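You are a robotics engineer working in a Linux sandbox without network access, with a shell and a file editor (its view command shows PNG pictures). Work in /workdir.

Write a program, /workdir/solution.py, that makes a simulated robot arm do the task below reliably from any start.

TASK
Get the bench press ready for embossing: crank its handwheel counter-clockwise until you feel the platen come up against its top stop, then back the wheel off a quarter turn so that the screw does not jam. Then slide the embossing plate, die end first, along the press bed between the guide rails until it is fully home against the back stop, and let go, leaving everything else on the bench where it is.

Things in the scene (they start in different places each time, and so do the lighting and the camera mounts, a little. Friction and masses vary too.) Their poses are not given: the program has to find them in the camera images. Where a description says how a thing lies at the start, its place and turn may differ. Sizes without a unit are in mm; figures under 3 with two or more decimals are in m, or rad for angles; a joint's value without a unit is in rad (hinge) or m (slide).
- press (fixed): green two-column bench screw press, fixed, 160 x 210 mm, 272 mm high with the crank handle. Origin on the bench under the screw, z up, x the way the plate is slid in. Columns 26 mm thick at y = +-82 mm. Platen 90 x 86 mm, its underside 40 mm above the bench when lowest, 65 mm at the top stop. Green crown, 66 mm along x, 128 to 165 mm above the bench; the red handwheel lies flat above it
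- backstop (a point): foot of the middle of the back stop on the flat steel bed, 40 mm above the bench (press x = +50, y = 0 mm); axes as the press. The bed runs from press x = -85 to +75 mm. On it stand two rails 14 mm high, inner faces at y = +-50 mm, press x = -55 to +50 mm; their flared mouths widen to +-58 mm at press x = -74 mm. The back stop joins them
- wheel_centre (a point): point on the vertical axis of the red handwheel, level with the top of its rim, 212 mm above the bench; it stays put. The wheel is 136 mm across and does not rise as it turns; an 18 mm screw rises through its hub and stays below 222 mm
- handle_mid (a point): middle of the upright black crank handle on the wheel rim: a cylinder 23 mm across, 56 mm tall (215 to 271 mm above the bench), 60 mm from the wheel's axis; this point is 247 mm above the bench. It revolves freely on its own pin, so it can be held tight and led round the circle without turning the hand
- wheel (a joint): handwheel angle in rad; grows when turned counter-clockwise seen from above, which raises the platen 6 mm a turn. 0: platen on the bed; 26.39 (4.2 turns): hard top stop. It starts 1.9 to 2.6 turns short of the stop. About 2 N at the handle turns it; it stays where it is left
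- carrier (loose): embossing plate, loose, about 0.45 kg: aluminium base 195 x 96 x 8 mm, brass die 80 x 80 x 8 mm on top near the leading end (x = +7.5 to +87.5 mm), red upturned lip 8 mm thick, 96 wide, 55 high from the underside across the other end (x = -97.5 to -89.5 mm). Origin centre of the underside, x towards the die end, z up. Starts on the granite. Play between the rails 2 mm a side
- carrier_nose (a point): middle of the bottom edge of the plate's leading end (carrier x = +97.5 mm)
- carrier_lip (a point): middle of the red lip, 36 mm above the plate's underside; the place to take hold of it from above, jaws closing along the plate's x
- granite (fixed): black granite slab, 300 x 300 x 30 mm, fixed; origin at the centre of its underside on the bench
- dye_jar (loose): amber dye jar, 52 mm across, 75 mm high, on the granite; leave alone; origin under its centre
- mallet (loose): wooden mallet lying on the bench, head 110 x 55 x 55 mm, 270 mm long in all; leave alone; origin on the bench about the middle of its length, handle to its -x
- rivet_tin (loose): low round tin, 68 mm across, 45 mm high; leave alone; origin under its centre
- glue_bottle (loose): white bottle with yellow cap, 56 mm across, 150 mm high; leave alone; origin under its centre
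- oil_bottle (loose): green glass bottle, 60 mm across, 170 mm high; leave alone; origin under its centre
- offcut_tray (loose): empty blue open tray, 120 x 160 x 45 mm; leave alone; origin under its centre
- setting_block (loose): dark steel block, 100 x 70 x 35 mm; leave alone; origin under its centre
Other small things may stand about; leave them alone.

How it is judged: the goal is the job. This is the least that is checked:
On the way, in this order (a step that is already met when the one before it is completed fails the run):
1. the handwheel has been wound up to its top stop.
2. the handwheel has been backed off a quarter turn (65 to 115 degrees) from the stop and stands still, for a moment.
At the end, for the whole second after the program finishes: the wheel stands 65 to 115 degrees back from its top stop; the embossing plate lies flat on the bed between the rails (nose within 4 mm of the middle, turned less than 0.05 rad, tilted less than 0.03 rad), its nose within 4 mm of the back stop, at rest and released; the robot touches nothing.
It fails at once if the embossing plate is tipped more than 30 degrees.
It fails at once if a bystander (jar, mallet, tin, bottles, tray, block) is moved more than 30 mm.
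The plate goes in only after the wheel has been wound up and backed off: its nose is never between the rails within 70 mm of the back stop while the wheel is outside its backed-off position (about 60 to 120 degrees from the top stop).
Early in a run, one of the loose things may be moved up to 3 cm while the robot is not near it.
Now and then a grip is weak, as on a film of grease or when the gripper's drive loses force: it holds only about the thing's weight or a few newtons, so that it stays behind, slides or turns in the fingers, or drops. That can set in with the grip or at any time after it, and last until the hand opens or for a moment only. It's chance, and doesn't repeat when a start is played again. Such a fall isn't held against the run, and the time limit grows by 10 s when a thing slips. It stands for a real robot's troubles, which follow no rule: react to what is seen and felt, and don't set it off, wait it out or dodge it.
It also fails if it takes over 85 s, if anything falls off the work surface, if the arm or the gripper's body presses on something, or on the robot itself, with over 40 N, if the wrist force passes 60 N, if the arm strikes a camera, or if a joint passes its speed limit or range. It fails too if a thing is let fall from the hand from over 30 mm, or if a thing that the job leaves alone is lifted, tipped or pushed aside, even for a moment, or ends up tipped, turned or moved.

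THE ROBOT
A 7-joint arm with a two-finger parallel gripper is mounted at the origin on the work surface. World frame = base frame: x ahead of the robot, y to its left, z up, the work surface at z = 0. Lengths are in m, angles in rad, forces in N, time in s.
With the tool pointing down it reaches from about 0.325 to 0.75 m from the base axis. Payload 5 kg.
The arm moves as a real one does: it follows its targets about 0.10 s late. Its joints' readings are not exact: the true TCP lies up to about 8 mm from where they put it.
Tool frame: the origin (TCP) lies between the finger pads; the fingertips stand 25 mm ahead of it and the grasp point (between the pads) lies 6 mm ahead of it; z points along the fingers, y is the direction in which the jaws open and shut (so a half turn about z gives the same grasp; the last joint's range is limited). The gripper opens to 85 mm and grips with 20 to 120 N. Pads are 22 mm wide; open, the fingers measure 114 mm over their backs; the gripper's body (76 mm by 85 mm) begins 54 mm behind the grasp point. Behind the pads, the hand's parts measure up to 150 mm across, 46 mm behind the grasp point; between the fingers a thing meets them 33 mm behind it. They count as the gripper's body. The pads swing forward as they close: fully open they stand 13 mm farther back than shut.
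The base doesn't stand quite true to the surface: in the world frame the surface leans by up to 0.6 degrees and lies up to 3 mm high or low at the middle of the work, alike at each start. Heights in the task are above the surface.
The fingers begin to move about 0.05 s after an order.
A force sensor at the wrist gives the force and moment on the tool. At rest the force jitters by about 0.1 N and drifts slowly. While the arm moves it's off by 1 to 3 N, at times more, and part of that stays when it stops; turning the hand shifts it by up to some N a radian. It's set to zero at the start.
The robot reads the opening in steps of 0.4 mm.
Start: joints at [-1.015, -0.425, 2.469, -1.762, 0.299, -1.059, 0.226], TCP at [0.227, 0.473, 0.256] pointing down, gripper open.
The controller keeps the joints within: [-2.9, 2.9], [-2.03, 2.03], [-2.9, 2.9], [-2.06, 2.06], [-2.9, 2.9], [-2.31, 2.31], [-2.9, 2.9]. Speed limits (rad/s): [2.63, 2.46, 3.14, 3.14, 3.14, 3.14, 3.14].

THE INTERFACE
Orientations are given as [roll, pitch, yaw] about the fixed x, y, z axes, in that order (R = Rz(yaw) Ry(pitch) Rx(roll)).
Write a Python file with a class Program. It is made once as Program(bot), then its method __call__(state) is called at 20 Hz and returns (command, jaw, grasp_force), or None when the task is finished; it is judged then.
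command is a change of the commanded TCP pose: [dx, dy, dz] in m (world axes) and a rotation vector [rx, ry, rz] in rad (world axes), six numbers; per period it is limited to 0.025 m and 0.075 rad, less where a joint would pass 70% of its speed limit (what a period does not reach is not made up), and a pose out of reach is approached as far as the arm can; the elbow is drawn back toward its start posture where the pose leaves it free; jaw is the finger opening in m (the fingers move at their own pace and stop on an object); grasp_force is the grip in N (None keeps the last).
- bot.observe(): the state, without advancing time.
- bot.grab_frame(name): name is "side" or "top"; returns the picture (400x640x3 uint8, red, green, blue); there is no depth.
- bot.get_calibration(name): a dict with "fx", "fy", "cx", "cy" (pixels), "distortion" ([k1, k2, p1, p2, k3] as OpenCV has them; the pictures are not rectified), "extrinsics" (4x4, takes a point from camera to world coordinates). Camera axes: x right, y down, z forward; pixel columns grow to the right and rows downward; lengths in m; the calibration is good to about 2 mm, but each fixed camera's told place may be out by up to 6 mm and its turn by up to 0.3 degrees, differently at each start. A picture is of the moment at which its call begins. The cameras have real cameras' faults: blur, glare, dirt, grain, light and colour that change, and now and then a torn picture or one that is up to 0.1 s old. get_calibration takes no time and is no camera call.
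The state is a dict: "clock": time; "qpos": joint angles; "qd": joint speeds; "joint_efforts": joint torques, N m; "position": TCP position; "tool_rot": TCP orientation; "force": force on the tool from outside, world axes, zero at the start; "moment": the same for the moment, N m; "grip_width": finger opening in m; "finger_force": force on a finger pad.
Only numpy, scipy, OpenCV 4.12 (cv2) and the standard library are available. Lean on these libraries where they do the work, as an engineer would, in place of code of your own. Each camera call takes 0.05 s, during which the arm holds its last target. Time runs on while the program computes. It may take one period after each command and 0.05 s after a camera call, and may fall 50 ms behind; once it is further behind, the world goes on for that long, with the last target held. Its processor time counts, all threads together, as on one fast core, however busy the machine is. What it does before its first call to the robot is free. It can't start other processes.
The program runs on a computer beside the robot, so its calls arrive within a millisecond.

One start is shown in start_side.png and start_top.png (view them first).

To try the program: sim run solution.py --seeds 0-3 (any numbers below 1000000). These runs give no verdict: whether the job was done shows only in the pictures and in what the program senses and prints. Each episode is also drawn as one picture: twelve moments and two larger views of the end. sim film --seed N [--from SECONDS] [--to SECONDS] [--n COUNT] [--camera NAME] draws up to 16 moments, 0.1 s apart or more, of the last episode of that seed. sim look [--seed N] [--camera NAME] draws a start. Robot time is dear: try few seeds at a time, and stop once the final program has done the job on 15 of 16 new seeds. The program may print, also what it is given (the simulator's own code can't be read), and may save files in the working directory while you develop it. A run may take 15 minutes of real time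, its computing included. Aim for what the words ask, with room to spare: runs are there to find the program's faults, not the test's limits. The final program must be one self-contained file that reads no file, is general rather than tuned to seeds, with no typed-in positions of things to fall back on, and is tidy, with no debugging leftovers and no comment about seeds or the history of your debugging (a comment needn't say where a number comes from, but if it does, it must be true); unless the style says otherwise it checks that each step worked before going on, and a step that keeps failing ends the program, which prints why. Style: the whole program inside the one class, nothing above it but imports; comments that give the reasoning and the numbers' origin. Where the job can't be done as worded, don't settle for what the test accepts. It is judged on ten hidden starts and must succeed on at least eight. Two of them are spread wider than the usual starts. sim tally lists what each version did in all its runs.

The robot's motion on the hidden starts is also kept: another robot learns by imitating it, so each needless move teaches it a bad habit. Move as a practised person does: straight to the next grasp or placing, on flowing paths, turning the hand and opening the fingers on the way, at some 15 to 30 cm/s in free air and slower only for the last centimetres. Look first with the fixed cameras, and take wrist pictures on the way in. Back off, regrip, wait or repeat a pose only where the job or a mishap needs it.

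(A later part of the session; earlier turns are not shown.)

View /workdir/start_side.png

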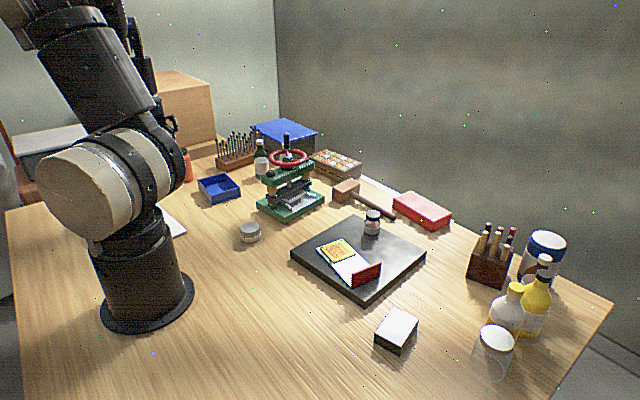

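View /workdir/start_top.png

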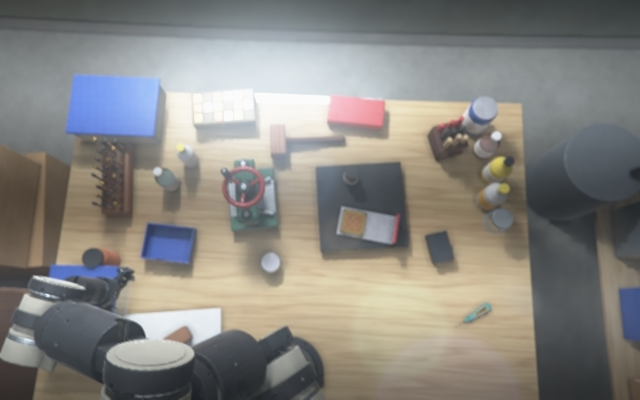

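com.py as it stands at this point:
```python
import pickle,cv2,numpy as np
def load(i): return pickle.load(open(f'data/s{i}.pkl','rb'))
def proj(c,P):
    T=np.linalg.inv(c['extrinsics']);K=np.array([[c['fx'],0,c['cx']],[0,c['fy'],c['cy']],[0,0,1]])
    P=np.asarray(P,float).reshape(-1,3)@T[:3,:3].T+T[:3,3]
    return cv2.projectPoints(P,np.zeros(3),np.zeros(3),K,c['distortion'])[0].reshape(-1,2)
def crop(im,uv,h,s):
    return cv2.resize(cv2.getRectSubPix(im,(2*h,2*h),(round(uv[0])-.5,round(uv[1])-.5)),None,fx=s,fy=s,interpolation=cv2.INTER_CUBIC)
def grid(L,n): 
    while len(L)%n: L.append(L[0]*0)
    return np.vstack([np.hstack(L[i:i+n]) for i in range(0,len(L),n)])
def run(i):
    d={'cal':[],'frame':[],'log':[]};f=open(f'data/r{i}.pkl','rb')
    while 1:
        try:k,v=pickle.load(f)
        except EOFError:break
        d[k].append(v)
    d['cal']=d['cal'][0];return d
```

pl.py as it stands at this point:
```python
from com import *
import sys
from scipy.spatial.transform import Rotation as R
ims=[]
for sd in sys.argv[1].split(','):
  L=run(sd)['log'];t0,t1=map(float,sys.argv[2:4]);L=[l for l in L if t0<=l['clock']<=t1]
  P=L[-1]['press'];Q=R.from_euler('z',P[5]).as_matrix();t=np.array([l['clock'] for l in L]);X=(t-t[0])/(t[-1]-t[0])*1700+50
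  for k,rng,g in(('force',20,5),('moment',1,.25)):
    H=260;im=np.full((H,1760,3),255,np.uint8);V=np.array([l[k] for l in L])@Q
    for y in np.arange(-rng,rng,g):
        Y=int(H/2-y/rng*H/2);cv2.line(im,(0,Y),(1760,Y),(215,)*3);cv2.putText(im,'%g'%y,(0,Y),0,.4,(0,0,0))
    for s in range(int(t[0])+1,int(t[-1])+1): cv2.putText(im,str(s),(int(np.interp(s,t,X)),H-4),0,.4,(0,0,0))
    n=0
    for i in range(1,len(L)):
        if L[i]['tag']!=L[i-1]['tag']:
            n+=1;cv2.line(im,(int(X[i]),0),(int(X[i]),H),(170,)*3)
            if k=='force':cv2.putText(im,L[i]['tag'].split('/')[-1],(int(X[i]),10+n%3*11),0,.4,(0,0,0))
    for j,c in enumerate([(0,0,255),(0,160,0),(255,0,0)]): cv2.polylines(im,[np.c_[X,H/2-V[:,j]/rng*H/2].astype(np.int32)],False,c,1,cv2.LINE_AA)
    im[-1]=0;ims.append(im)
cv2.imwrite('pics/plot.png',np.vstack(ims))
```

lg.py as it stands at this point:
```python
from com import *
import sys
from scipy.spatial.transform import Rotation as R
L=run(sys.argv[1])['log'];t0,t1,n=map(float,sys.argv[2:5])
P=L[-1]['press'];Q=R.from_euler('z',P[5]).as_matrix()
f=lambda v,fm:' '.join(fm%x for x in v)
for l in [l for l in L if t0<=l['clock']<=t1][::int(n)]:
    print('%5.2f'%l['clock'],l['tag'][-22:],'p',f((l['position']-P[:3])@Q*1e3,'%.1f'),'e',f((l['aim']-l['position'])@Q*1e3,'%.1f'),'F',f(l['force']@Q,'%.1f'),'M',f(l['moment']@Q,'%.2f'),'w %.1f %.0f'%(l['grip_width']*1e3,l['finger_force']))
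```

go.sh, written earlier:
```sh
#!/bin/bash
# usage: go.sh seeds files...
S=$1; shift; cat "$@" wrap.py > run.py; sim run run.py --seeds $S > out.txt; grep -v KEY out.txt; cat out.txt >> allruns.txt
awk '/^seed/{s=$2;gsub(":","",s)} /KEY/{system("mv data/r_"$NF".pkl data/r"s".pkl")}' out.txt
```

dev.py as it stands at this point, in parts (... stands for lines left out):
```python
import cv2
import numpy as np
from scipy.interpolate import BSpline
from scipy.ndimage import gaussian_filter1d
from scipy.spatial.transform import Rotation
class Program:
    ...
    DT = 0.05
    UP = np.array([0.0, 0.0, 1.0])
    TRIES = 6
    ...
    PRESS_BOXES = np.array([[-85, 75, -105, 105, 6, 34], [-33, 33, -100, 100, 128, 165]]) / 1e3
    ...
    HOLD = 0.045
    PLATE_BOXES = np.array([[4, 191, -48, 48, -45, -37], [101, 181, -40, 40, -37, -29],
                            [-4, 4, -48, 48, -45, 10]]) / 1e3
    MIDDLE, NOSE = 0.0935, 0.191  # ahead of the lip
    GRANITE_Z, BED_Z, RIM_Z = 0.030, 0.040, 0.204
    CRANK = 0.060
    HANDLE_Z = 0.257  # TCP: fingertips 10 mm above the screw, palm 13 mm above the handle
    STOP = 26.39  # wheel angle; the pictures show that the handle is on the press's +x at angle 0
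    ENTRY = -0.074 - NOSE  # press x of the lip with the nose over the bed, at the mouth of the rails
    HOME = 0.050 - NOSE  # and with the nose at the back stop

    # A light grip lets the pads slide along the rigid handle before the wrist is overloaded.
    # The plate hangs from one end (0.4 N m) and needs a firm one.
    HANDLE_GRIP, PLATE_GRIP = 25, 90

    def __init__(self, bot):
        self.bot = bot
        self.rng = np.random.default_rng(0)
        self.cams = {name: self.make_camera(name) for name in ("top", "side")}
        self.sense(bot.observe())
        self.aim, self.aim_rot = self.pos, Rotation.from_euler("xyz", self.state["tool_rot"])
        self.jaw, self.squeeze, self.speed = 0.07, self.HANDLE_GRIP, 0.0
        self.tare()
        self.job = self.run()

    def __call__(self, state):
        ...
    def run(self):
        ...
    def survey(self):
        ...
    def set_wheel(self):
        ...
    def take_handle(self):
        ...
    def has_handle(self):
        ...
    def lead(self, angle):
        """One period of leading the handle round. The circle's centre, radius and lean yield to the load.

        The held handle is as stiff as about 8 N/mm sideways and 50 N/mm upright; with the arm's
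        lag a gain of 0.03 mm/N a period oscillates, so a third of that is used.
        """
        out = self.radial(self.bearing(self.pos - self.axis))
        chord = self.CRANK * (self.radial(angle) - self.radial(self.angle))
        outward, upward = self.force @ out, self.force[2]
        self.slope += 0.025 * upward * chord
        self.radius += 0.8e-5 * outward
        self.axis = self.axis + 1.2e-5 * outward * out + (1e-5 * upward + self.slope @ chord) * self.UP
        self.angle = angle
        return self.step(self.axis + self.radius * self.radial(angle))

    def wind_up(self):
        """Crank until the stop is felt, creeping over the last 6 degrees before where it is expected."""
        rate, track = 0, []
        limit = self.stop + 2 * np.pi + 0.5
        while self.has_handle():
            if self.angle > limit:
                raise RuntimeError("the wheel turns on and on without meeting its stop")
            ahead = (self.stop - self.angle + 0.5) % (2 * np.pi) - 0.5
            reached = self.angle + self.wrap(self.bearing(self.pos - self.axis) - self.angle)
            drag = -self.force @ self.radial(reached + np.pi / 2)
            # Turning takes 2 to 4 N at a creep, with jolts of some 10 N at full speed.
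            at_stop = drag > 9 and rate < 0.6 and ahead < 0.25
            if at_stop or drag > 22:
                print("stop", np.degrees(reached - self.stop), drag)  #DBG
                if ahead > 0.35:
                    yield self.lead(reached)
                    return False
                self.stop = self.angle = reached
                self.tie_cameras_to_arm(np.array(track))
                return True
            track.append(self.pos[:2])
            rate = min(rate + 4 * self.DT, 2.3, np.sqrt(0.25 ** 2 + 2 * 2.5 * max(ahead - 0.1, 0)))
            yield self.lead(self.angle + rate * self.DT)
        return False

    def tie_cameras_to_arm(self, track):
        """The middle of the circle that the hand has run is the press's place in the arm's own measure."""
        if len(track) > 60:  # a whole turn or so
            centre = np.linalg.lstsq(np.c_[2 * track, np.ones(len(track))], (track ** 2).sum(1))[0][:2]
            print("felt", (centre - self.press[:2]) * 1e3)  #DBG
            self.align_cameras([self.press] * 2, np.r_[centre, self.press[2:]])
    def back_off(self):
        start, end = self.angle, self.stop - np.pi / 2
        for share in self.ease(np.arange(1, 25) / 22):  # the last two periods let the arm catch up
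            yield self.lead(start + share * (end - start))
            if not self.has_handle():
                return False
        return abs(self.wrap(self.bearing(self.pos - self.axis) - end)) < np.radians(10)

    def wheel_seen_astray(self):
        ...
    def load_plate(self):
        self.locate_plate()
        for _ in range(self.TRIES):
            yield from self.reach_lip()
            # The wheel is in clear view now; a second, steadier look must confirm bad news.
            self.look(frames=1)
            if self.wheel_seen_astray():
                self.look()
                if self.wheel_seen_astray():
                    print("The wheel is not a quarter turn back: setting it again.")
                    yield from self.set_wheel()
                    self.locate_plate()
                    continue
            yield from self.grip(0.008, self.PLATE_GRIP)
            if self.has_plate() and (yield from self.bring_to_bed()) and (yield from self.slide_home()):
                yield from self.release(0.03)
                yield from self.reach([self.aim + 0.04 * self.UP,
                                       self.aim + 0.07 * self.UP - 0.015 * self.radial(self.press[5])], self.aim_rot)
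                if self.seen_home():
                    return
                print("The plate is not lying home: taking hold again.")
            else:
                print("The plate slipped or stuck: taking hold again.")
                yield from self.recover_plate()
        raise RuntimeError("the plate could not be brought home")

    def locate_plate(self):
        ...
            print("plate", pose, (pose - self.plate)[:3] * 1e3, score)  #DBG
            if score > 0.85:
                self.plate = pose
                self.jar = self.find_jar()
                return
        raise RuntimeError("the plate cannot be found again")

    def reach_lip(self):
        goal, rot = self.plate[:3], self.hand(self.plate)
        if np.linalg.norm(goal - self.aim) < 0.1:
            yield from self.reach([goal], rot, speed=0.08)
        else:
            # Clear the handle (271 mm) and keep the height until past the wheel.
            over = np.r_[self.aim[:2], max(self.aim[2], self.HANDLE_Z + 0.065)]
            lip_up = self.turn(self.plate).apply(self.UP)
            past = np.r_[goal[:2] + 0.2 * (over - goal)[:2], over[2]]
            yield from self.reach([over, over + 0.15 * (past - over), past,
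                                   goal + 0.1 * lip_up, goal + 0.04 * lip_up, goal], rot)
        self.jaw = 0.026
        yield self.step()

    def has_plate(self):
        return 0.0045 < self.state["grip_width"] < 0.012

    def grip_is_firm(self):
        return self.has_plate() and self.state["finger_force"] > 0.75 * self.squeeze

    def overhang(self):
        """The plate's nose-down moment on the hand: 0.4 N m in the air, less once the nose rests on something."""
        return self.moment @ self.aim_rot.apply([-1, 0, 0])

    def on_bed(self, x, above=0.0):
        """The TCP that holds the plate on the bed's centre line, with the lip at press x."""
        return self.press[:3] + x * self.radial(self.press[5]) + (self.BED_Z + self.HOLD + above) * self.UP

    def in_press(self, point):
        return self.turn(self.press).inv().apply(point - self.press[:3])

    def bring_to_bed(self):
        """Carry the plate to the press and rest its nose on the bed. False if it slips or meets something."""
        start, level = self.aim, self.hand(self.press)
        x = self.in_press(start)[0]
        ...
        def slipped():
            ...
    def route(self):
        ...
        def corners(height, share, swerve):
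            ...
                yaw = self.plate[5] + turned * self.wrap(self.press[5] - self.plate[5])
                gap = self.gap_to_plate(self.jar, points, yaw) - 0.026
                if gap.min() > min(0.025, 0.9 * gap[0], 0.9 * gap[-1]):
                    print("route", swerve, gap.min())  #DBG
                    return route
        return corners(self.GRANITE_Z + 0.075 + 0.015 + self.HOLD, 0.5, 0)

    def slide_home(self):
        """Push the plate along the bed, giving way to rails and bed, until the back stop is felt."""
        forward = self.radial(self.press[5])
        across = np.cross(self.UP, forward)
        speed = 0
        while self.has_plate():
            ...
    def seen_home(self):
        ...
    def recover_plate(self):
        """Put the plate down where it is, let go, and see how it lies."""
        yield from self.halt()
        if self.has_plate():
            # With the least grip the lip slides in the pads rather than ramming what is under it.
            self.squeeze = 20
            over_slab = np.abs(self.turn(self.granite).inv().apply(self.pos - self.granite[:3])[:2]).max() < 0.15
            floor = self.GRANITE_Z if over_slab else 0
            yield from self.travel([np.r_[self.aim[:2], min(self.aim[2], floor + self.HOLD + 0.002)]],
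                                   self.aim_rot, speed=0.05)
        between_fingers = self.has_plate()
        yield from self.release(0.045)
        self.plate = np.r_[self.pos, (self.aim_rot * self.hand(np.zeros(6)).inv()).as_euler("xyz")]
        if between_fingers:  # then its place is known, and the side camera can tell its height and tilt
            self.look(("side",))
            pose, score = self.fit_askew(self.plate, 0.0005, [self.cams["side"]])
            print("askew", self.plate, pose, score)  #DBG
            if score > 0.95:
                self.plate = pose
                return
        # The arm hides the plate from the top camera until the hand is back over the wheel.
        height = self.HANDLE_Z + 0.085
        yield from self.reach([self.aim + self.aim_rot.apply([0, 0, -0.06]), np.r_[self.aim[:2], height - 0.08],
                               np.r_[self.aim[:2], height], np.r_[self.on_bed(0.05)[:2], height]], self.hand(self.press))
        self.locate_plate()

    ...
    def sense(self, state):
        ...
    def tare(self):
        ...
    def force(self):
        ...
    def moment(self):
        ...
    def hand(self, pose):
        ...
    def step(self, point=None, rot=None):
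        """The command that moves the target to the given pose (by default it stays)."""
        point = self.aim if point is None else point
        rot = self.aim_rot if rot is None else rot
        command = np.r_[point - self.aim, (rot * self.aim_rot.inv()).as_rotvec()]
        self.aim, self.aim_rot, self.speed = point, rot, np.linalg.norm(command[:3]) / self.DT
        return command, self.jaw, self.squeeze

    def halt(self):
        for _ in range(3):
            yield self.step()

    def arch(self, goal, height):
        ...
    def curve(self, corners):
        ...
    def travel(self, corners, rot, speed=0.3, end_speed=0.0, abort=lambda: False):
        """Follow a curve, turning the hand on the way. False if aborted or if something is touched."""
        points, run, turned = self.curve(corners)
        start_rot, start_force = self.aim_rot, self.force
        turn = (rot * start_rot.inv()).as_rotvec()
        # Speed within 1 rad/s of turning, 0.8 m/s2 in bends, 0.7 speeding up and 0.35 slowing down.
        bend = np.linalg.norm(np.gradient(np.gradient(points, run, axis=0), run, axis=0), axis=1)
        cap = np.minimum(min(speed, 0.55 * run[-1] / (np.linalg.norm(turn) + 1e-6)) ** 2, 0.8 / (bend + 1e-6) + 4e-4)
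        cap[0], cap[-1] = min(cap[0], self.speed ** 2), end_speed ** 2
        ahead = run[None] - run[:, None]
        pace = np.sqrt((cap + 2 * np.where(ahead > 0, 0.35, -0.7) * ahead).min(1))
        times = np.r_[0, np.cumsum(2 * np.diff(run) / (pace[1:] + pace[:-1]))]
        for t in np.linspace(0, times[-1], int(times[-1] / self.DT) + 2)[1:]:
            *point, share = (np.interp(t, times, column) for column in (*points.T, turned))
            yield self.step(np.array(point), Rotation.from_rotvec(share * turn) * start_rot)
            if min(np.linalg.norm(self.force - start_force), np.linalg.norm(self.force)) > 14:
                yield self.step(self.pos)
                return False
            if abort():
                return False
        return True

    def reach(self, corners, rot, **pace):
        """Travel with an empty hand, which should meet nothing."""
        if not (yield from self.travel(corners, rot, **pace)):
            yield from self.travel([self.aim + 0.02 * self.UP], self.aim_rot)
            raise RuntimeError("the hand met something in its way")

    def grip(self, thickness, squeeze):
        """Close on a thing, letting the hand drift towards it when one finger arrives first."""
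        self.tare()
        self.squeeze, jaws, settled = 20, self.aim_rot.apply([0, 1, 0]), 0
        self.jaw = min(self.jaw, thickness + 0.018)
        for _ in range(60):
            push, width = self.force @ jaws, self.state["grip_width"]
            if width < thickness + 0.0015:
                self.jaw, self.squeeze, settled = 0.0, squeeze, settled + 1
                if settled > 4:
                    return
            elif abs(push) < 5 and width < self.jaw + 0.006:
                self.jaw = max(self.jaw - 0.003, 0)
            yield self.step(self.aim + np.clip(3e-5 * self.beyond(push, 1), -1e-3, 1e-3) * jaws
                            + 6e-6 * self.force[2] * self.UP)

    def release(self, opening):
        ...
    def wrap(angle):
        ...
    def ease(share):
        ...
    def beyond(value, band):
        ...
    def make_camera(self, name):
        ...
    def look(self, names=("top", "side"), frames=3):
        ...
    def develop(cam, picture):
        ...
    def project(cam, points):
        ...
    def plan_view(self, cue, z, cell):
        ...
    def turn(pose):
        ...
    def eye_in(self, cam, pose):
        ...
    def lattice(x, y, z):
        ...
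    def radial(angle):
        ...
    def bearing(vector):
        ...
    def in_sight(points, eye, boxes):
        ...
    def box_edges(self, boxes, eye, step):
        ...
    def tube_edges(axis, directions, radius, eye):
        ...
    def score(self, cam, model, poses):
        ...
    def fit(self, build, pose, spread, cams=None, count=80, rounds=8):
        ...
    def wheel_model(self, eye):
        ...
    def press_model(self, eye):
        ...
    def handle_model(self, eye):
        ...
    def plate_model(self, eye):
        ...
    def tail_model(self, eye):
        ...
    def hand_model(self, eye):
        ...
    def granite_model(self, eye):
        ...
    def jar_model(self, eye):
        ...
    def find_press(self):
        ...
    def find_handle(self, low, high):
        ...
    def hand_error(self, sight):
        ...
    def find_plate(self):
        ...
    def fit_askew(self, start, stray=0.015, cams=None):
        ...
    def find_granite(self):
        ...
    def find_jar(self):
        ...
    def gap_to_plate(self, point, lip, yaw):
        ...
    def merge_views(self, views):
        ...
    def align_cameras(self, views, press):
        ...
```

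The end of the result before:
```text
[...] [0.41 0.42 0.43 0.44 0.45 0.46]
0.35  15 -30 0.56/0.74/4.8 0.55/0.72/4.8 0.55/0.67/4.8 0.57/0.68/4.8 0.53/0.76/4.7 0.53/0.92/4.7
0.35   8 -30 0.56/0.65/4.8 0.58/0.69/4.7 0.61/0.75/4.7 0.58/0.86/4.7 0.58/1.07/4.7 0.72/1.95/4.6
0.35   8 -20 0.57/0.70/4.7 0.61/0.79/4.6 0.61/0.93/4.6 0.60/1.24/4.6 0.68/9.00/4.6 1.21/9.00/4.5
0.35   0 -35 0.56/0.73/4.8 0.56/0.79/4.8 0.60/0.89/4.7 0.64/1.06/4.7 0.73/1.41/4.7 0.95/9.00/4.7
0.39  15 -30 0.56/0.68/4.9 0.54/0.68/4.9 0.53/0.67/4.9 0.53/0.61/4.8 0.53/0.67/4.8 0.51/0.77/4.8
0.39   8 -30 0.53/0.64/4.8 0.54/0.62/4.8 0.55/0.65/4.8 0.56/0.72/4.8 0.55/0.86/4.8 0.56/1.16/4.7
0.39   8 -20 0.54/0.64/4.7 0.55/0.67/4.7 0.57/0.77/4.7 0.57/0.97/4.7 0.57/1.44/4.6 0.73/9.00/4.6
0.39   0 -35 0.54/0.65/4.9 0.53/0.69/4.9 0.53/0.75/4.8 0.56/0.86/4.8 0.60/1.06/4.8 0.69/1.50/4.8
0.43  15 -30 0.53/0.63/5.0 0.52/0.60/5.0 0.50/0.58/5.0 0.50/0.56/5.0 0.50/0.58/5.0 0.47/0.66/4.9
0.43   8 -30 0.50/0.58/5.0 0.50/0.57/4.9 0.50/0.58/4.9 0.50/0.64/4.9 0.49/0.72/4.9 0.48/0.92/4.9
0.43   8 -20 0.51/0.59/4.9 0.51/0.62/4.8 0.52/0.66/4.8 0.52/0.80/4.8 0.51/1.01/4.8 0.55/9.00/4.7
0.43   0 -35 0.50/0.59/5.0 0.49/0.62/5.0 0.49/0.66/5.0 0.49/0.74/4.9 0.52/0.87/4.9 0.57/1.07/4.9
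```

```bash
cd /workdir; cat > idz.py <<'E'
from com import *
from scipy.signal import lfilter
np.set_printoptions(precision=2,suppress=True,linewidth=200)
X=[];Y=[];S=[]
for j,s in enumerate((0,1)):
    L=[l for l in run(s)['log'] if l['tag'] in('wind_up','back_off')]
    F=np.array([l['force'][2] for l in L]);A=np.array([l['aim'] for l in L])*1e3;A-=A[0];qd=np.array([l['qd'] for l in L]);S.append((F,A))
    for k in range(7,len(L)):
        ex=np.zeros(6);ex[3*j:3*j+3]=[1,*A[k-3,:2]]
        X.append(np.r_[F[k-1],F[k-2],A[k-5:k,2][::-1],ex,np.diff(A[k-6:k,:2],axis=0).ravel(),np.tanh(qd[k,:6]/.02)]);Y.append(F[k])
w=np.linalg.lstsq(np.array(X),np.array(Y))[0];print(w[:13],np.std(np.array(X)@w-Y),w[2:7].sum()/(1-w[0]-w[1]))
a=np.r_[1,-w[:2]];b=np.r_[0,w[2:7]];print(lfilter(b,a,np.ones(14)))
def sim(ki,kp,ks):
    o=[]
    for F,A in S:
        d=F-lfilter(b,a,A[:,2]);u=np.zeros(len(F)+6);y=u.copy();I=0;sl=np.zeros(2);f=[]
        for k in range(len(F)):
            n=k+6;y[n]=w[0]*y[n-1]+w[1]*y[n-2]+w[2:7]@u[n-5:n][::-1];z=y[n]+d[k];ch=(A[k,:2]-A[max(k-1,0),:2])
            sl+=ks*z*ch/1e3;I+=ki*z+sl@ch;u[n]=I+kp*z;f.append(z)
        o+=[np.abs(f).max(),np.std(f)]
    return np.array(o)
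for ki in(.004,.007,.01):
  for kp in(0,.01,.02,.03):
    print(ki,kp,*[sim(ki,kp,ks).round(0) for ks in(0,.005,.025)])
E
python3 idz.py
```

```text
[  1.43  -0.62   9.24 -54.19  83.65 -54.33  12.94   1.07   0.05   0.03   0.69   0.06   0.04] 1.975796479417296 -14.347317879075492
[  0.     9.24 -31.76 -12.36 -13.72 -14.67 -15.2  -15.36 -15.27 -15.05 -14.77 -14.53 -14.34 -14.23]
0.004 0 [50. 21. 59. 23.] [52. 18. 62. 18.] [58. 17. 55. 18.]
0.004 0.01 [44. 19. 52. 20.] [45. 16. 55. 17.] [50. 15. 51. 15.]
0.004 0.02 [48. 18. 53. 19.] [46. 16. 55. 16.] [50. 14. 55. 14.]
0.004 0.03 [1.23e+19 1.23e+18 1.70e+20 1.50e+19] [1.08e+19 1.25e+18 1.74e+20 1.50e+19] [1.47e+19 1.31e+18 1.15e+20 1.31e+19]
0.007 0 [51. 19. 54. 20.] [53. 16. 54. 16.] [57. 14. 42. 15.]
0.007 0.01 [43. 17. 49. 18.] [44. 15. 49. 15.] [48. 13. 41. 13.]
0.007 0.02 [225.  70. 601. 156.] [208.  66. 582. 153.] [166.  52. 471. 141.]
0.007 0.03 [2.87e+21 2.65e+20 3.64e+22 3.51e+21] [3.09e+21 2.68e+20 2.91e+22 3.36e+21] [2.62e+21 2.53e+20 3.54e+22 3.06e+21]
0.01 0 [50. 17. 47. 17.] [51. 14. 46. 15.] [54. 13. 39. 13.]
0.01 0.01 [42. 15. 44. 16.] [43. 13. 43. 13.] [45. 12. 36. 12.]
0.01 0.02 [206348.  34689. 469185. 103105.] [211416.  34320. 561450. 100587.] [160959.  31888. 480814.  94794.]
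0.01 0.03 [7.42e+23 6.06e+22 1.09e+25 9.35e+23] [7.30e+23 6.03e+22 1.15e+25 9.16e+23] [5.21e+23 5.32e+22 1.08e+25 1.04e+24]
```

```bash
cd /workdir; cat > ed.py <<'E'
class Ed:
    def __init__(s,f='dev.py'): s.f=f;s.s=open(f).read()
    def r(s,a,b):
        assert s.s.count(a)==1,(s.s.count(a),a); s.s=s.s.replace(a,b)
    def m(s,name,new):
        t=s.s;a=t.index("    def "+name+"(")
        b=min([x for x in(t.find("\n\n    def ",a),t.find("\n\n    @",a),t.find("\n\n    # ---",a)) if x>0] or [len(t)-1]); s.s=t[:a]+new.rstrip('\n')+t[b:]
    def w(s): open(s.f,'w').write(s.s)
E
python3 - <<'E'
from ed import Ed
e=Ed()
e.r("HANDLE_GRIP, PLATE_GRIP = 25, 90","HANDLE_GRIP, PLATE_GRIP = 20, 90")
e.r("        self.tare()\n        self.job","        self.trail = [self.aim] * 3\n        self.tare()\n        self.job")
e.r("self.slope += 0.025 * upward","self.slope += 0.015 * upward")
e.r("(1e-5 * upward + self.slope @ chord)","(0.9e-5 * upward + self.slope @ chord)")
e.r("self.step(self.axis + self.radius * self.radial(angle))","self.step(self.axis + self.radius * self.radial(angle) + 1e-5 * upward * self.UP)")
e.m('wind_up','''    def wind_up(self):
        """Crank until the stop is felt, creeping over the last 5 degrees before where it is expected."""
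        rate, track, limit = 0, [], self.stop + 2 * np.pi
        while self.has_handle():
            if self.angle > self.stop + 0.5:  # not there: it can only be at the same bearing a turn later
                self.stop += 2 * np.pi
                if self.angle > limit:
                    raise RuntimeError("the wheel turns on and on without meeting its stop")
            ahead = self.stop - self.angle
            reached = self.angle + self.wrap(self.bearing(self.pos - self.axis) - self.angle)
            drag = -self.force @ self.radial(reached + np.pi / 2)
            # Turning takes 2 to 4 N at a creep, with jolts of some 10 N at full speed.
            if drag > (9 if ahead < 0.12 else 20):
                print("stop", np.degrees(reached - self.stop), drag)  #DBG
                if abs(self.wrap(ahead)) > 0.5:
                    yield self.lead(reached)
                    return False
                self.stop = self.angle = reached
                self.tie_cameras_to_arm(np.array(track))
                return True
            track.append(self.pos[:2])
            # Brisk changes of pace make the arm bob, which loads the handle.
            rate = min(rate + 2.5 * self.DT, 2.2, np.sqrt(0.2 ** 2 + 2 * 1.6 * max(ahead - 0.08, 0)))
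            yield self.lead(self.angle + rate * self.DT)
        return False
''')
e.r("np.arange(1, 25) / 22","np.arange(1, 33) / 30")
e.m('reach_lip','''    def reach_lip(self):
        goal, rot = self.plate[:3], self.hand(self.plate)
        lip_up = self.turn(self.plate).apply(self.UP)
        if np.linalg.norm(goal - self.aim) > 0.1:
            descent = [goal + height * lip_up for height in (0.16, 0.07, 0.03)]
            yield from self.reach(self.way_from_wheel(goal) + descent, rot, end_speed=0.1)
        yield from self.reach([goal], rot, speed=0.1)
        self.jaw = 0.026
        yield self.step()

    def elbow_is_left(self):
        return self.state["qpos"][1] < 0

    def way_from_wheel(self, goal):
        """Corners that lift the hand off the handle (271 mm) and lead it towards the goal.

        The arm starts with its elbow on the left. In that posture joint 1 reaches its limit over the
        slab, the elbow stays above (0.42, 0), and the forearm reaches 0.37 m from there (link lengths
        from the joint readings). To go farther the hand swings in on a 0.43 m arc, 0.39 m high: the
        upper arm passes through upright and the elbow comes out on the right, with joint 1 free.
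        """
        if np.linalg.norm((self.aim - self.press[:3])[:2]) > 0.1:
            return []
        over = np.r_[self.aim[:2], max(self.aim[2], self.HANDLE_Z + 0.068)]
        if self.elbow_is_left() and np.hypot(goal[0] - 0.42, goal[1]) > 0.335:
            onward = list(0.43 * self.radial(np.radians([14, -8, -30])) + 0.39 * self.UP)
        else:
            onward = [np.r_[(0.75 * goal + 0.25 * over)[:2], over[2]]]
        return [over, over + 0.2 * (onward[0] - over), *onward]
''')
e.r('''        # The arm hides the plate from the top camera until the hand is back over the wheel.
        height = self.HANDLE_Z + 0.085
        yield from self.reach([self.aim + self.aim_rot.apply([0, 0, -0.06]), np.r_[self.aim[:2], height - 0.08],
                               np.r_[self.aim[:2], height], np.r_[self.on_bed(0.05)[:2], height]], self.hand(self.press))
''','''        # The arm hides the plate from the top camera until the hand has moved to the elbow's side.
        way = [self.aim + self.aim_rot.apply([0, 0, -0.06]), np.r_[self.aim[:2], 0.24]]
        if self.elbow_is_left():
            way += [np.r_[point[:2], self.HANDLE_Z + 0.085] for point in (self.aim, self.on_bed(0.05))]
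        else:
            way += [np.r_[self.on_bed(min(self.in_press(self.aim)[0], -0.45))[:2], 0.26]]
        yield from self.reach(way, self.hand(self.press))
''')
e.r('''        return command, self.jaw''','''        self.trail = self.trail[1:] + [point]
        return command, self.jaw''')
e.r('''        for t in np.linspace(0, times[-1], int(times[-1] / self.DT) + 2)[1:]:
''','''        t, tick, throttle = 0, times[-1] / (int(times[-1] / self.DT) + 1) + 1e-9, 1
        while t < times[-1]:
            # Ease off well before a joint reaches the 70% of its speed at which commands are cut short.
            busiest = np.abs(self.state["qd"] / self.JOINT_SPEEDS).max()
            throttle = np.clip(1 - 2 * (busiest - 0.33), 0.4, min(throttle + 0.05, 1))
            t += throttle * tick
''')
e.r("    TRIES = 6\n","    TRIES = 6\n    JOINT_SPEEDS = np.array([2.63, 2.46, 3.14, 3.14, 3.14, 3.14, 3.14])\n")
e.r('''            raise RuntimeError("the hand met something in its way")
''','''            raise RuntimeError("the hand met something in its way")
        # The arm runs three commands behind. If it is elsewhere some were cut short, and are not made up.
        if np.linalg.norm(self.pos - self.trail[0]) > 0.005:
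            print("lagging", (self.pos - self.trail[0]) * 1e3)  #DBG
            yield from self.halt()
            self.aim, self.aim_rot = self.pos, Rotation.from_euler("xyz", self.state["tool_rot"])
            yield from self.travel(corners[-1:], rot, speed=0.06)
            if np.linalg.norm(self.pos - self.trail[0]) > 0.005:
                raise RuntimeError("the arm cannot reach where it has to go")
''')
e.r("for _ in range(3):\n            yield self.step()","for _ in range(4):\n            yield self.step()")
e.w()
E
cat > sm.py <<'E'
from com import *
import sys,itertools
for s in sys.argv[1:]:
    L=run(s)['log'];o=[]
    for k,g in itertools.groupby(L,lambda l:l['tag'].split('/')[0]):
        g=list(g);o.append('%s@%.1f:%.0fN'%(k[:9],g[0]['clock'],max(np.linalg.norm(l['force']) for l in g))+('(e%.1f)'%(1e3*np.linalg.norm(g[-1]['aim']-g[-1]['position'])) if k=='grip' else '')+('(ff%.0f)'%min(l['finger_force'] for l in g) if k in('wind_up','back_off','slide_home') else ''))
    print(s,*o,np.abs([l['qpos'] for l in L]).max(0).round(2)[[0,3]])
E
./go.sh 1-3 dev.py; python3 pl.py 1,3 0 60; python3 sm.py 1 2 3; cp $(grep -o '/workdir/pics/film.*' out.txt|tail -1) pics/last.png
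```

View /workdir/pics/plot.png

View /workdir/pics/last.png

```text
seed 1: ran (48.24 s, 0.54 s of it while the program computed)
  peaks (forces smoothed over 0.04 s; joint_speed as a share of its limit): {'wrist_N': 28.86, 'joint_speed': 0.5}
  printed:
    survey 1.378 0.982 1.379
    hand [ 0.408 -0.289 -0.   ] 1.285
    axis0 [ -0.376   0.334 257.193]
    stop -1.384 9.283
    felt [-1.46  -1.213]
    plate [ 0.506 -0.387  0.066  0.     0.     1.66 ] [ 6.1   -8.505 -9.475] 1.243
    wheel seen 92.925 0.244
    route 0.04 0.028
    touch -4.804 0.364
    home [-248.525   -0.638   80.752] 107.525 0.0
    The plate slipped or stuck: taking hold again.
    askew [ 0.616 -0.049  0.073  0.     0.     1.769] [ 0.616 -0.049  0.042  0.048 -0.209  1.776] 0.798
    plate [ 0.615 -0.05   0.042  0.03  -0.222  1.778] [ -1.416  -1.457 -31.014] 1.037
    wheel seen 92.925 1.505
    route 0.0 0.081
    The plate slipped or stuck: taking hold again.
    askew [ 0.616 -0.055  0.077  0.     0.     1.769] [ 0.614 -0.054  0.039 -0.054 -0.218  1.787] 0.813
    plate [ 0.613 -0.056  0.04  -0.044 -0.214  1.777] [ -3.168  -0.617 -37.75 ] 1.031
    wheel seen 92.925 1.594
    route 0.0 0.081
    touch -1.042 0.256
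    home [-144.734   -0.975   84.19 ] 3.734 0.029
    seen [-0.352 -2.217 85.   ] 0.91
    Done: the wheel is backed off and the plate is home.
seed 2: ran (28.72 s, 0.17 s of it while the program computed)
  peaks (forces smoothed over 0.04 s; joint_speed as a share of its limit): {'wrist_N': 36.17, 'joint_speed': 0.55}
  printed:
    survey 1.365 1.057 1.497
    hand [ 2.924 -1.924 -0.   ] 1.046
    axis0 [ -4.835  -0.981 257.705]
    stop -2.149 11.774
    felt [-7.494  0.161]
    plate [ 0.513 -0.348  0.076  0.     0.     1.279] [-10.372   3.436   0.981] 1.363
    wheel seen 91.69 0.86
    route 0.0 0.095
    touch 2.417 0.355
    home [-142.325   -0.703   87.651] 1.325 0.025
    seen [-1.734  0.115 85.   ] 1.138
    Done: the wheel is backed off and the plate is home.
seed 3: ran (28.96 s, 0.21 s of it while the program computed)
  peaks (forces smoothed over 0.04 s; joint_speed as a share of its limit): {'wrist_N': 44.43, 'joint_speed': 0.57}
  printed:
    survey 1.446 0.914 1.111
    hand [ 3.651 -2.631 -0.   ] 1.191
    axis0 [ -3.462   2.893 257.255]
    stop -2.335 11.205
    felt [-4.602 10.246]
    plate [ 0.567 -0.397  0.075  0.     0.     1.603] [-5.356 10.046 -0.377] 1.364
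    wheel seen 91.876 0.43
    route 0.0 0.081
    touch 3.615 0.375
    home [-144.964   -0.991   88.829] 3.964 0.0
    seen [-5.734  1.439 85.   ] 1.045
    Done: the wheel is backed off and the plate is home.
seed 1 drawn, picture: /workdir/pics/film_21_1.png
seed 2 drawn, picture: /workdir/pics/film_21_2.png
seed 3 drawn, picture: /workdir/pics/film_21_3.png
3 run
1 take_hand@0.0:14N wind_up@5.2:30N(ff20) back_off@13.9:22N(ff20) @15.5:5N reach_lip@15.6:5N grip@20.6:9N(e0.7) bring_to_@21.4:6N slide_hom@25.0:17N(ff88) recover_p@26.1:20N reach_lip@28.9:3N grip@31.3:15N(e0.6) bring_to_@32.0:7N recover_p@33.7:17N reach_lip@37.0:3N grip@39.5:16N(e0.8) bring_to_@40.2:7N slide_hom@43.0:13N(ff88) release@45.8:12N reach@46.0:3N @46.8:1N [2.14 1.9 ]
2 take_hand@0.0:29N wind_up@5.5:38N(ff21) back_off@13.3:27N(ff21) @14.9:4N reach_lip@14.9:5N grip@19.8:8N(e0.7) bring_to_@20.6:6N slide_hom@23.2:11N(ff88) release@26.3:13N reach@26.5:2N @27.3:1N [2.15 2.06]
3 take_hand@0.0:12N wind_up@5.3:43N(ff21) back_off@13.6:23N(ff21) @15.2:5N reach_lip@15.2:5N grip@20.3:9N(e0.8) bring_to_@21.0:7N slide_hom@23.8:13N(ff88) release@26.5:12N reach@26.7:2N @27.5:0N [2.12 2.03]
```

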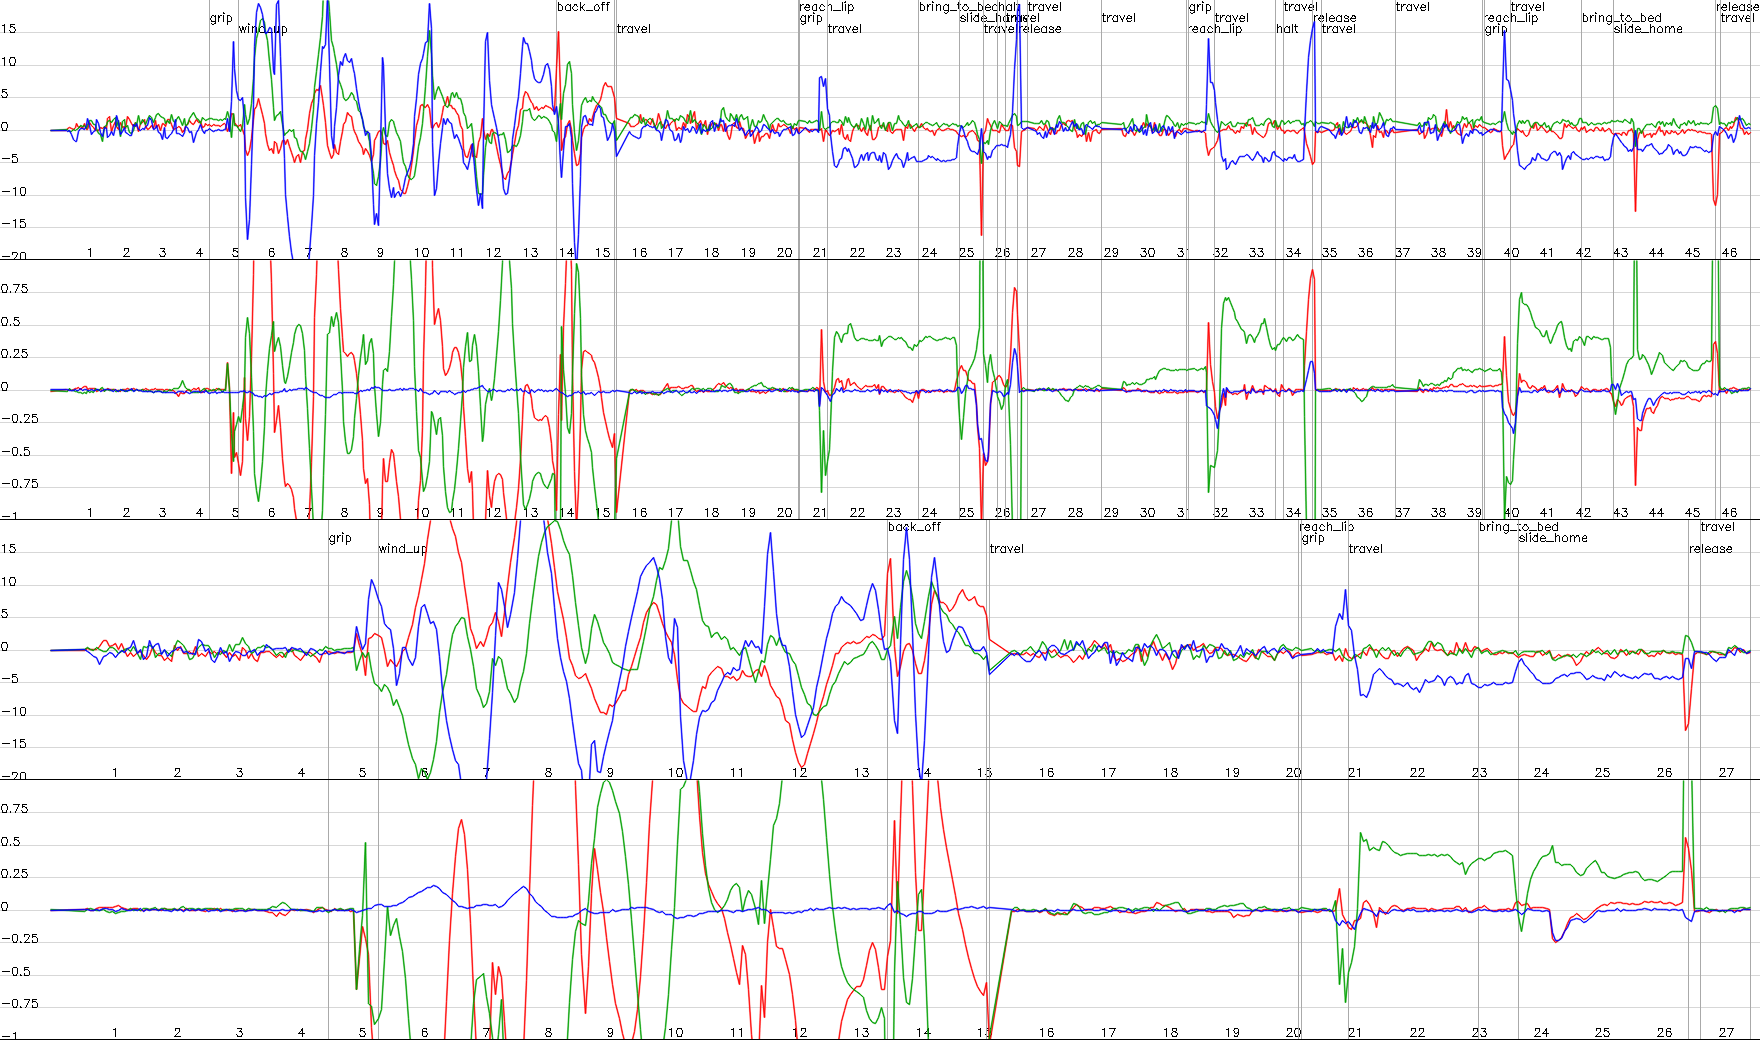

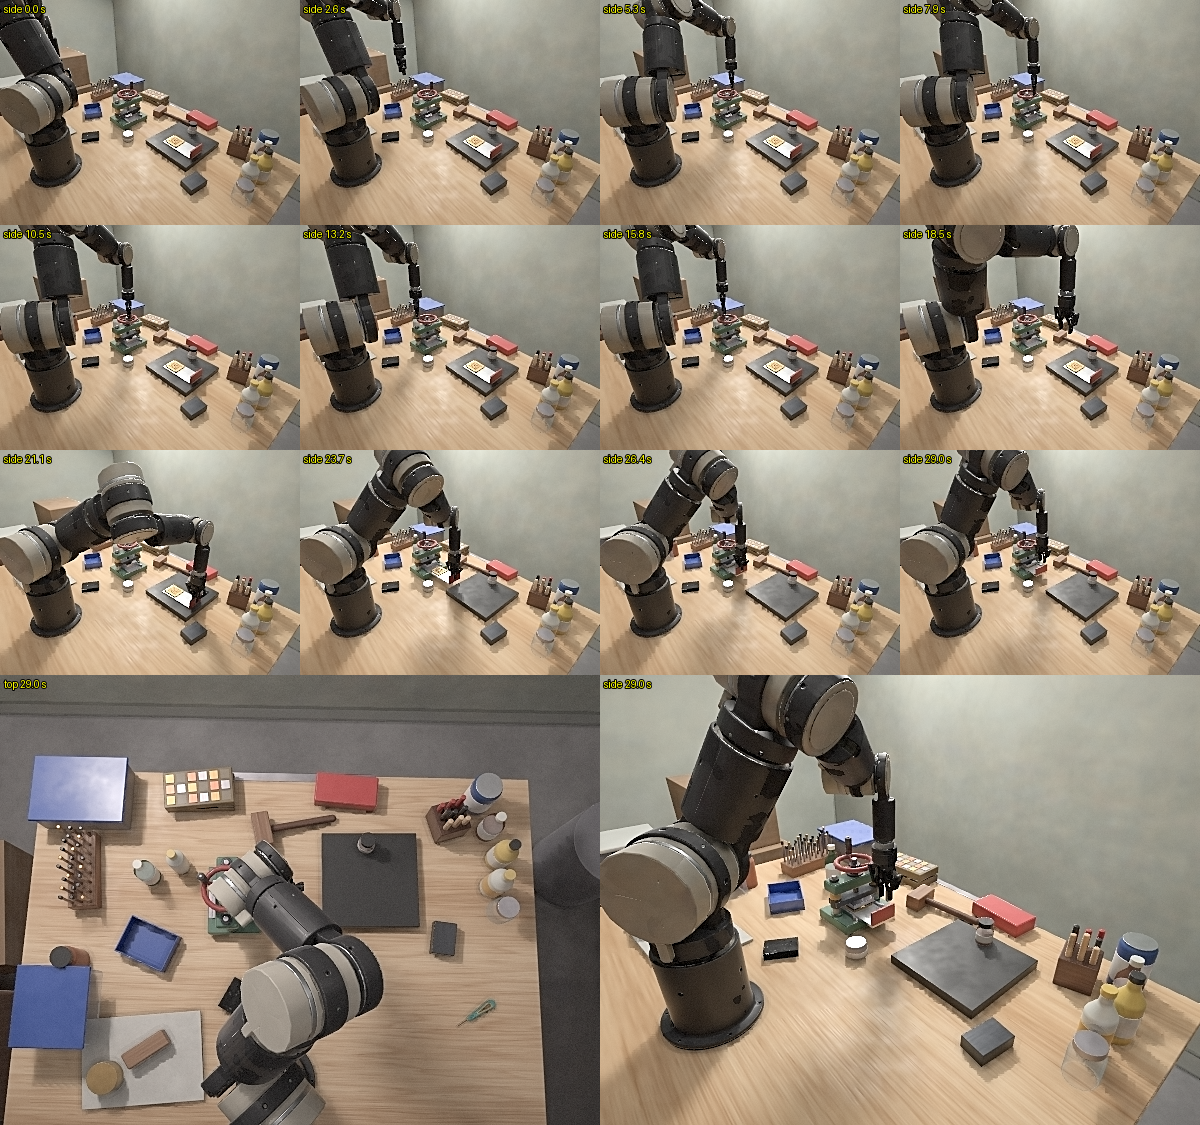

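```bash
cd /workdir; python3 lg.py 3 4.4 5.3 1; python3 lg.py 1 24.9 25.9 1; python3 - <<'E'
from com import *
L=run(3)['log'];t=np.array([l['clock'] for l in L]);P=np.array([l['position'] for l in L]);v=np.linalg.norm(np.diff(P,axis=0),axis=1)/np.diff(t)
print((v[t[1:]<4.7][::2]*100).round().astype(int),(v[t[1:]>15.3][::2]*100).round().astype(int))
E
```

```text
 4.41 ke_handle/reach/travel p 13.8 -56.9 263.9 e -0.0 0.2 -6.5 F -0.6 -0.0 -0.6 M 0.02 0.02 -0.01 w 69.9 0
 4.46 ke_handle/reach/travel p 14.9 -56.4 261.1 e -1.1 -0.3 -4.1 F -0.5 0.5 -0.1 M 0.01 -0.00 -0.00 w 69.9 0
 4.51 take_handle/grip p 15.5 -56.2 259.0 e -1.7 -0.5 -2.0 F -0.2 0.2 -0.7 M -0.00 -0.02 -0.01 w 69.9 0
 4.56 take_handle/grip p 15.4 -56.2 257.8 e -1.6 -0.5 -0.8 F -0.4 0.2 -0.6 M -0.01 -0.00 -0.01 w 69.9 0
 4.61 take_handle/grip p 15.1 -56.4 257.2 e -1.2 -0.3 -0.1 F -0.5 -0.0 -0.4 M 0.01 0.01 0.01 w 64.3 0
 4.66 take_handle/grip p 14.6 -56.6 256.9 e -0.8 -0.1 0.1 F -0.4 0.1 -0.3 M -0.01 0.00 -0.00 w 56.8 0
 4.71 take_handle/grip p 14.2 -56.8 256.9 e -0.4 0.0 0.1 F -0.4 0.0 -0.4 M 0.00 0.02 -0.01 w 49.4 0
 4.76 take_handle/grip p 14.0 -56.8 257.0 e -0.2 0.1 -0.0 F -0.4 0.2 -0.5 M -0.00 -0.00 -0.01 w 42.3 0
 4.81 take_handle/grip p 13.9 -56.9 257.2 e -0.1 0.2 -0.2 F -0.4 0.2 -0.3 M 0.00 0.01 -0.00 w 41.1 0
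 4.86 take_handle/grip p 14.0 -56.9 257.4 e -0.1 0.2 -0.4 F -0.3 0.2 -0.2 M -0.01 0.01 0.00 w 38.1 0
 4.91 take_handle/grip p 14.0 -56.9 257.5 e -0.2 0.2 -0.5 F -0.2 0.4 -0.3 M -0.00 0.01 -0.00 w 35.2 0
 4.96 take_handle/grip p 14.5 -57.3 257.6 e -0.6 0.5 -0.6 F 2.6 -3.1 3.6 M -0.61 -0.61 -0.02 w 32.2 2
 5.01 take_handle/grip p 14.8 -57.5 257.7 e -0.9 0.7 -0.7 F 0.8 -1.6 1.8 M -0.37 -0.30 -0.01 w 29.2 1
 5.06 take_handle/grip p 14.8 -57.5 257.8 e -0.8 0.7 -0.7 F -0.8 -0.4 0.0 M -0.13 -0.04 -0.00 w 26.2 0
 5.11 take_handle/grip p 14.7 -57.4 257.7 e -0.8 0.6 -0.7 F -4.0 -1.1 1.0 M -0.22 0.52 0.00 w 23.2 2
 5.16 take_handle/grip p 14.3 -57.5 257.8 e -0.4 0.7 -0.6 F 1.7 -0.4 7.8 M -0.34 -0.72 0.01 w 22.4 23
 5.21 take_handle/grip p 14.3 -57.4 257.7 e -0.3 0.6 -0.5 F 1.9 -3.2 10.9 M -0.90 -0.74 0.01 w 22.4 23
 5.26 take_handle/grip p 14.2 -57.4 257.8 e -0.1 0.5 -0.5 F 2.5 -5.1 9.7 M -1.21 -0.88 0.03 w 22.4 23
24.94 bring_to_bed p -264.9 -0.1 81.0 e -0.1 0.1 -2.6 F -0.2 0.9 -4.2 M 0.07 0.34 -0.01 w 7.1 88
24.99 bring_to_bed p -264.8 -0.1 80.2 e -0.2 0.1 0.0 F -0.5 0.6 -2.5 M 0.10 0.04 0.02 w 7.1 88
25.04 slide_home p -264.8 -0.1 79.4 e 0.5 0.1 0.8 F -0.9 0.7 -0.3 M 0.16 -0.21 0.02 w 7.1 88
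25.09 slide_home p -264.7 0.0 79.0 e 1.9 -0.0 1.2 F -1.0 0.5 0.7 M 0.19 -0.38 -0.03 w 7.1 88
25.14 slide_home p -264.4 0.0 79.2 e 3.4 -0.0 1.0 F -0.9 0.4 -0.0 M 0.15 -0.21 -0.00 w 7.1 88
25.19 slide_home p -263.8 0.0 79.5 e 4.6 -0.0 0.7 F -1.1 0.7 -1.2 M 0.15 -0.02 0.03 w 7.1 88
25.24 slide_home p -262.6 -0.0 79.9 e 5.1 0.0 0.3 F -0.8 1.1 -1.8 M 0.10 0.07 0.03 w 7.1 88
25.29 slide_home p -261.0 -0.1 80.2 e 5.3 0.1 0.0 F -0.4 0.7 -2.3 M 0.07 0.14 0.01 w 7.1 88
25.34 slide_home p -259.2 -0.1 80.4 e 5.2 0.1 -0.2 F -0.3 1.1 -3.1 M 0.07 0.17 0.01 w 7.1 88
25.39 slide_home p -257.2 -0.2 80.6 e 4.9 0.2 -0.4 F -0.0 1.5 -3.3 M 0.05 0.20 0.00 w 7.1 88
25.44 slide_home p -255.2 -0.3 80.8 e 4.7 0.3 -0.6 F -0.4 1.2 -3.3 M 0.05 0.24 0.00 w 7.1 88
25.49 slide_home p -253.3 -0.4 80.8 e 4.6 0.3 -0.6 F -0.9 0.1 -3.7 M -0.11 0.31 -0.12 w 7.1 88
25.54 slide_home p -251.5 -0.5 80.8 e 4.5 0.2 -0.6 F -1.6 -0.7 -3.7 M -0.28 0.38 -0.25 w 7.1 88
25.59 slide_home p -249.8 -0.5 80.7 e 4.6 -0.1 -0.5 F -1.8 -1.5 -2.9 M -0.45 0.48 -0.38 w 7.1 88
25.64 slide_home p -248.5 -0.6 80.8 e -0.0 0.1 -0.6 F -16.2 -5.1 0.2 M -1.05 2.85 -0.37 w 7.1 89
25.69 slide_home/travel p -246.9 -0.7 80.7 e -4.3 0.1 -0.5 F -0.7 -1.9 -3.4 M -0.49 0.28 -0.47 w 7.1 89
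25.74 slide_home/travel p -246.0 -0.9 80.7 e -8.0 0.3 -0.5 F -0.0 -2.1 -3.7 M -0.58 0.19 -0.54 w 7.1 89
25.79 slide_home/travel p -246.5 -1.3 80.8 e -10.1 0.7 -0.6 F 1.7 -1.6 -4.6 M -0.55 0.06 -0.55 w 7.1 89
25.84 slide_home/travel p -248.6 -1.6 81.0 e -10.7 1.0 -0.8 F 1.4 -2.2 -4.0 M -0.51 0.18 -0.47 w 7.1 88
25.89 slide_home/travel p -251.9 -1.4 81.0 e -9.9 0.8 -0.8 F 0.8 -0.1 -4.3 M -0.12 0.27 -0.10 w 7.1 88
[ 0  3  8 15 19 18 18 17 17 19 18 18 18 18 18 18 18 18 18 19 18 18 18 18
 18 18 18 18 18 18 17 14 11 12 14 13  7 10  8  4  1] [ 0  3  8 16 19 17 12 13 20 26 28 20 16 19 23 26 29 30 30 29 29 30 30 28
 29 30 28 21 18 21 26 29 30 30 29 28 25 21 19 19 19 18 15 10  8  8  7  3
  2  1  1  1  1  0  0  2  7 15 16 11 17 20 20 19 20 20 20 20 20 20 20 18
 15 11 10  8  3  1  1  1  2  2  1  2  4  4  4  3  3  4  5  8  9  8  8  8
  8  8  8  7  6  4  2  2  2  1  1  1  1  0  0  0  2  8 16 19 15  9  4]
```

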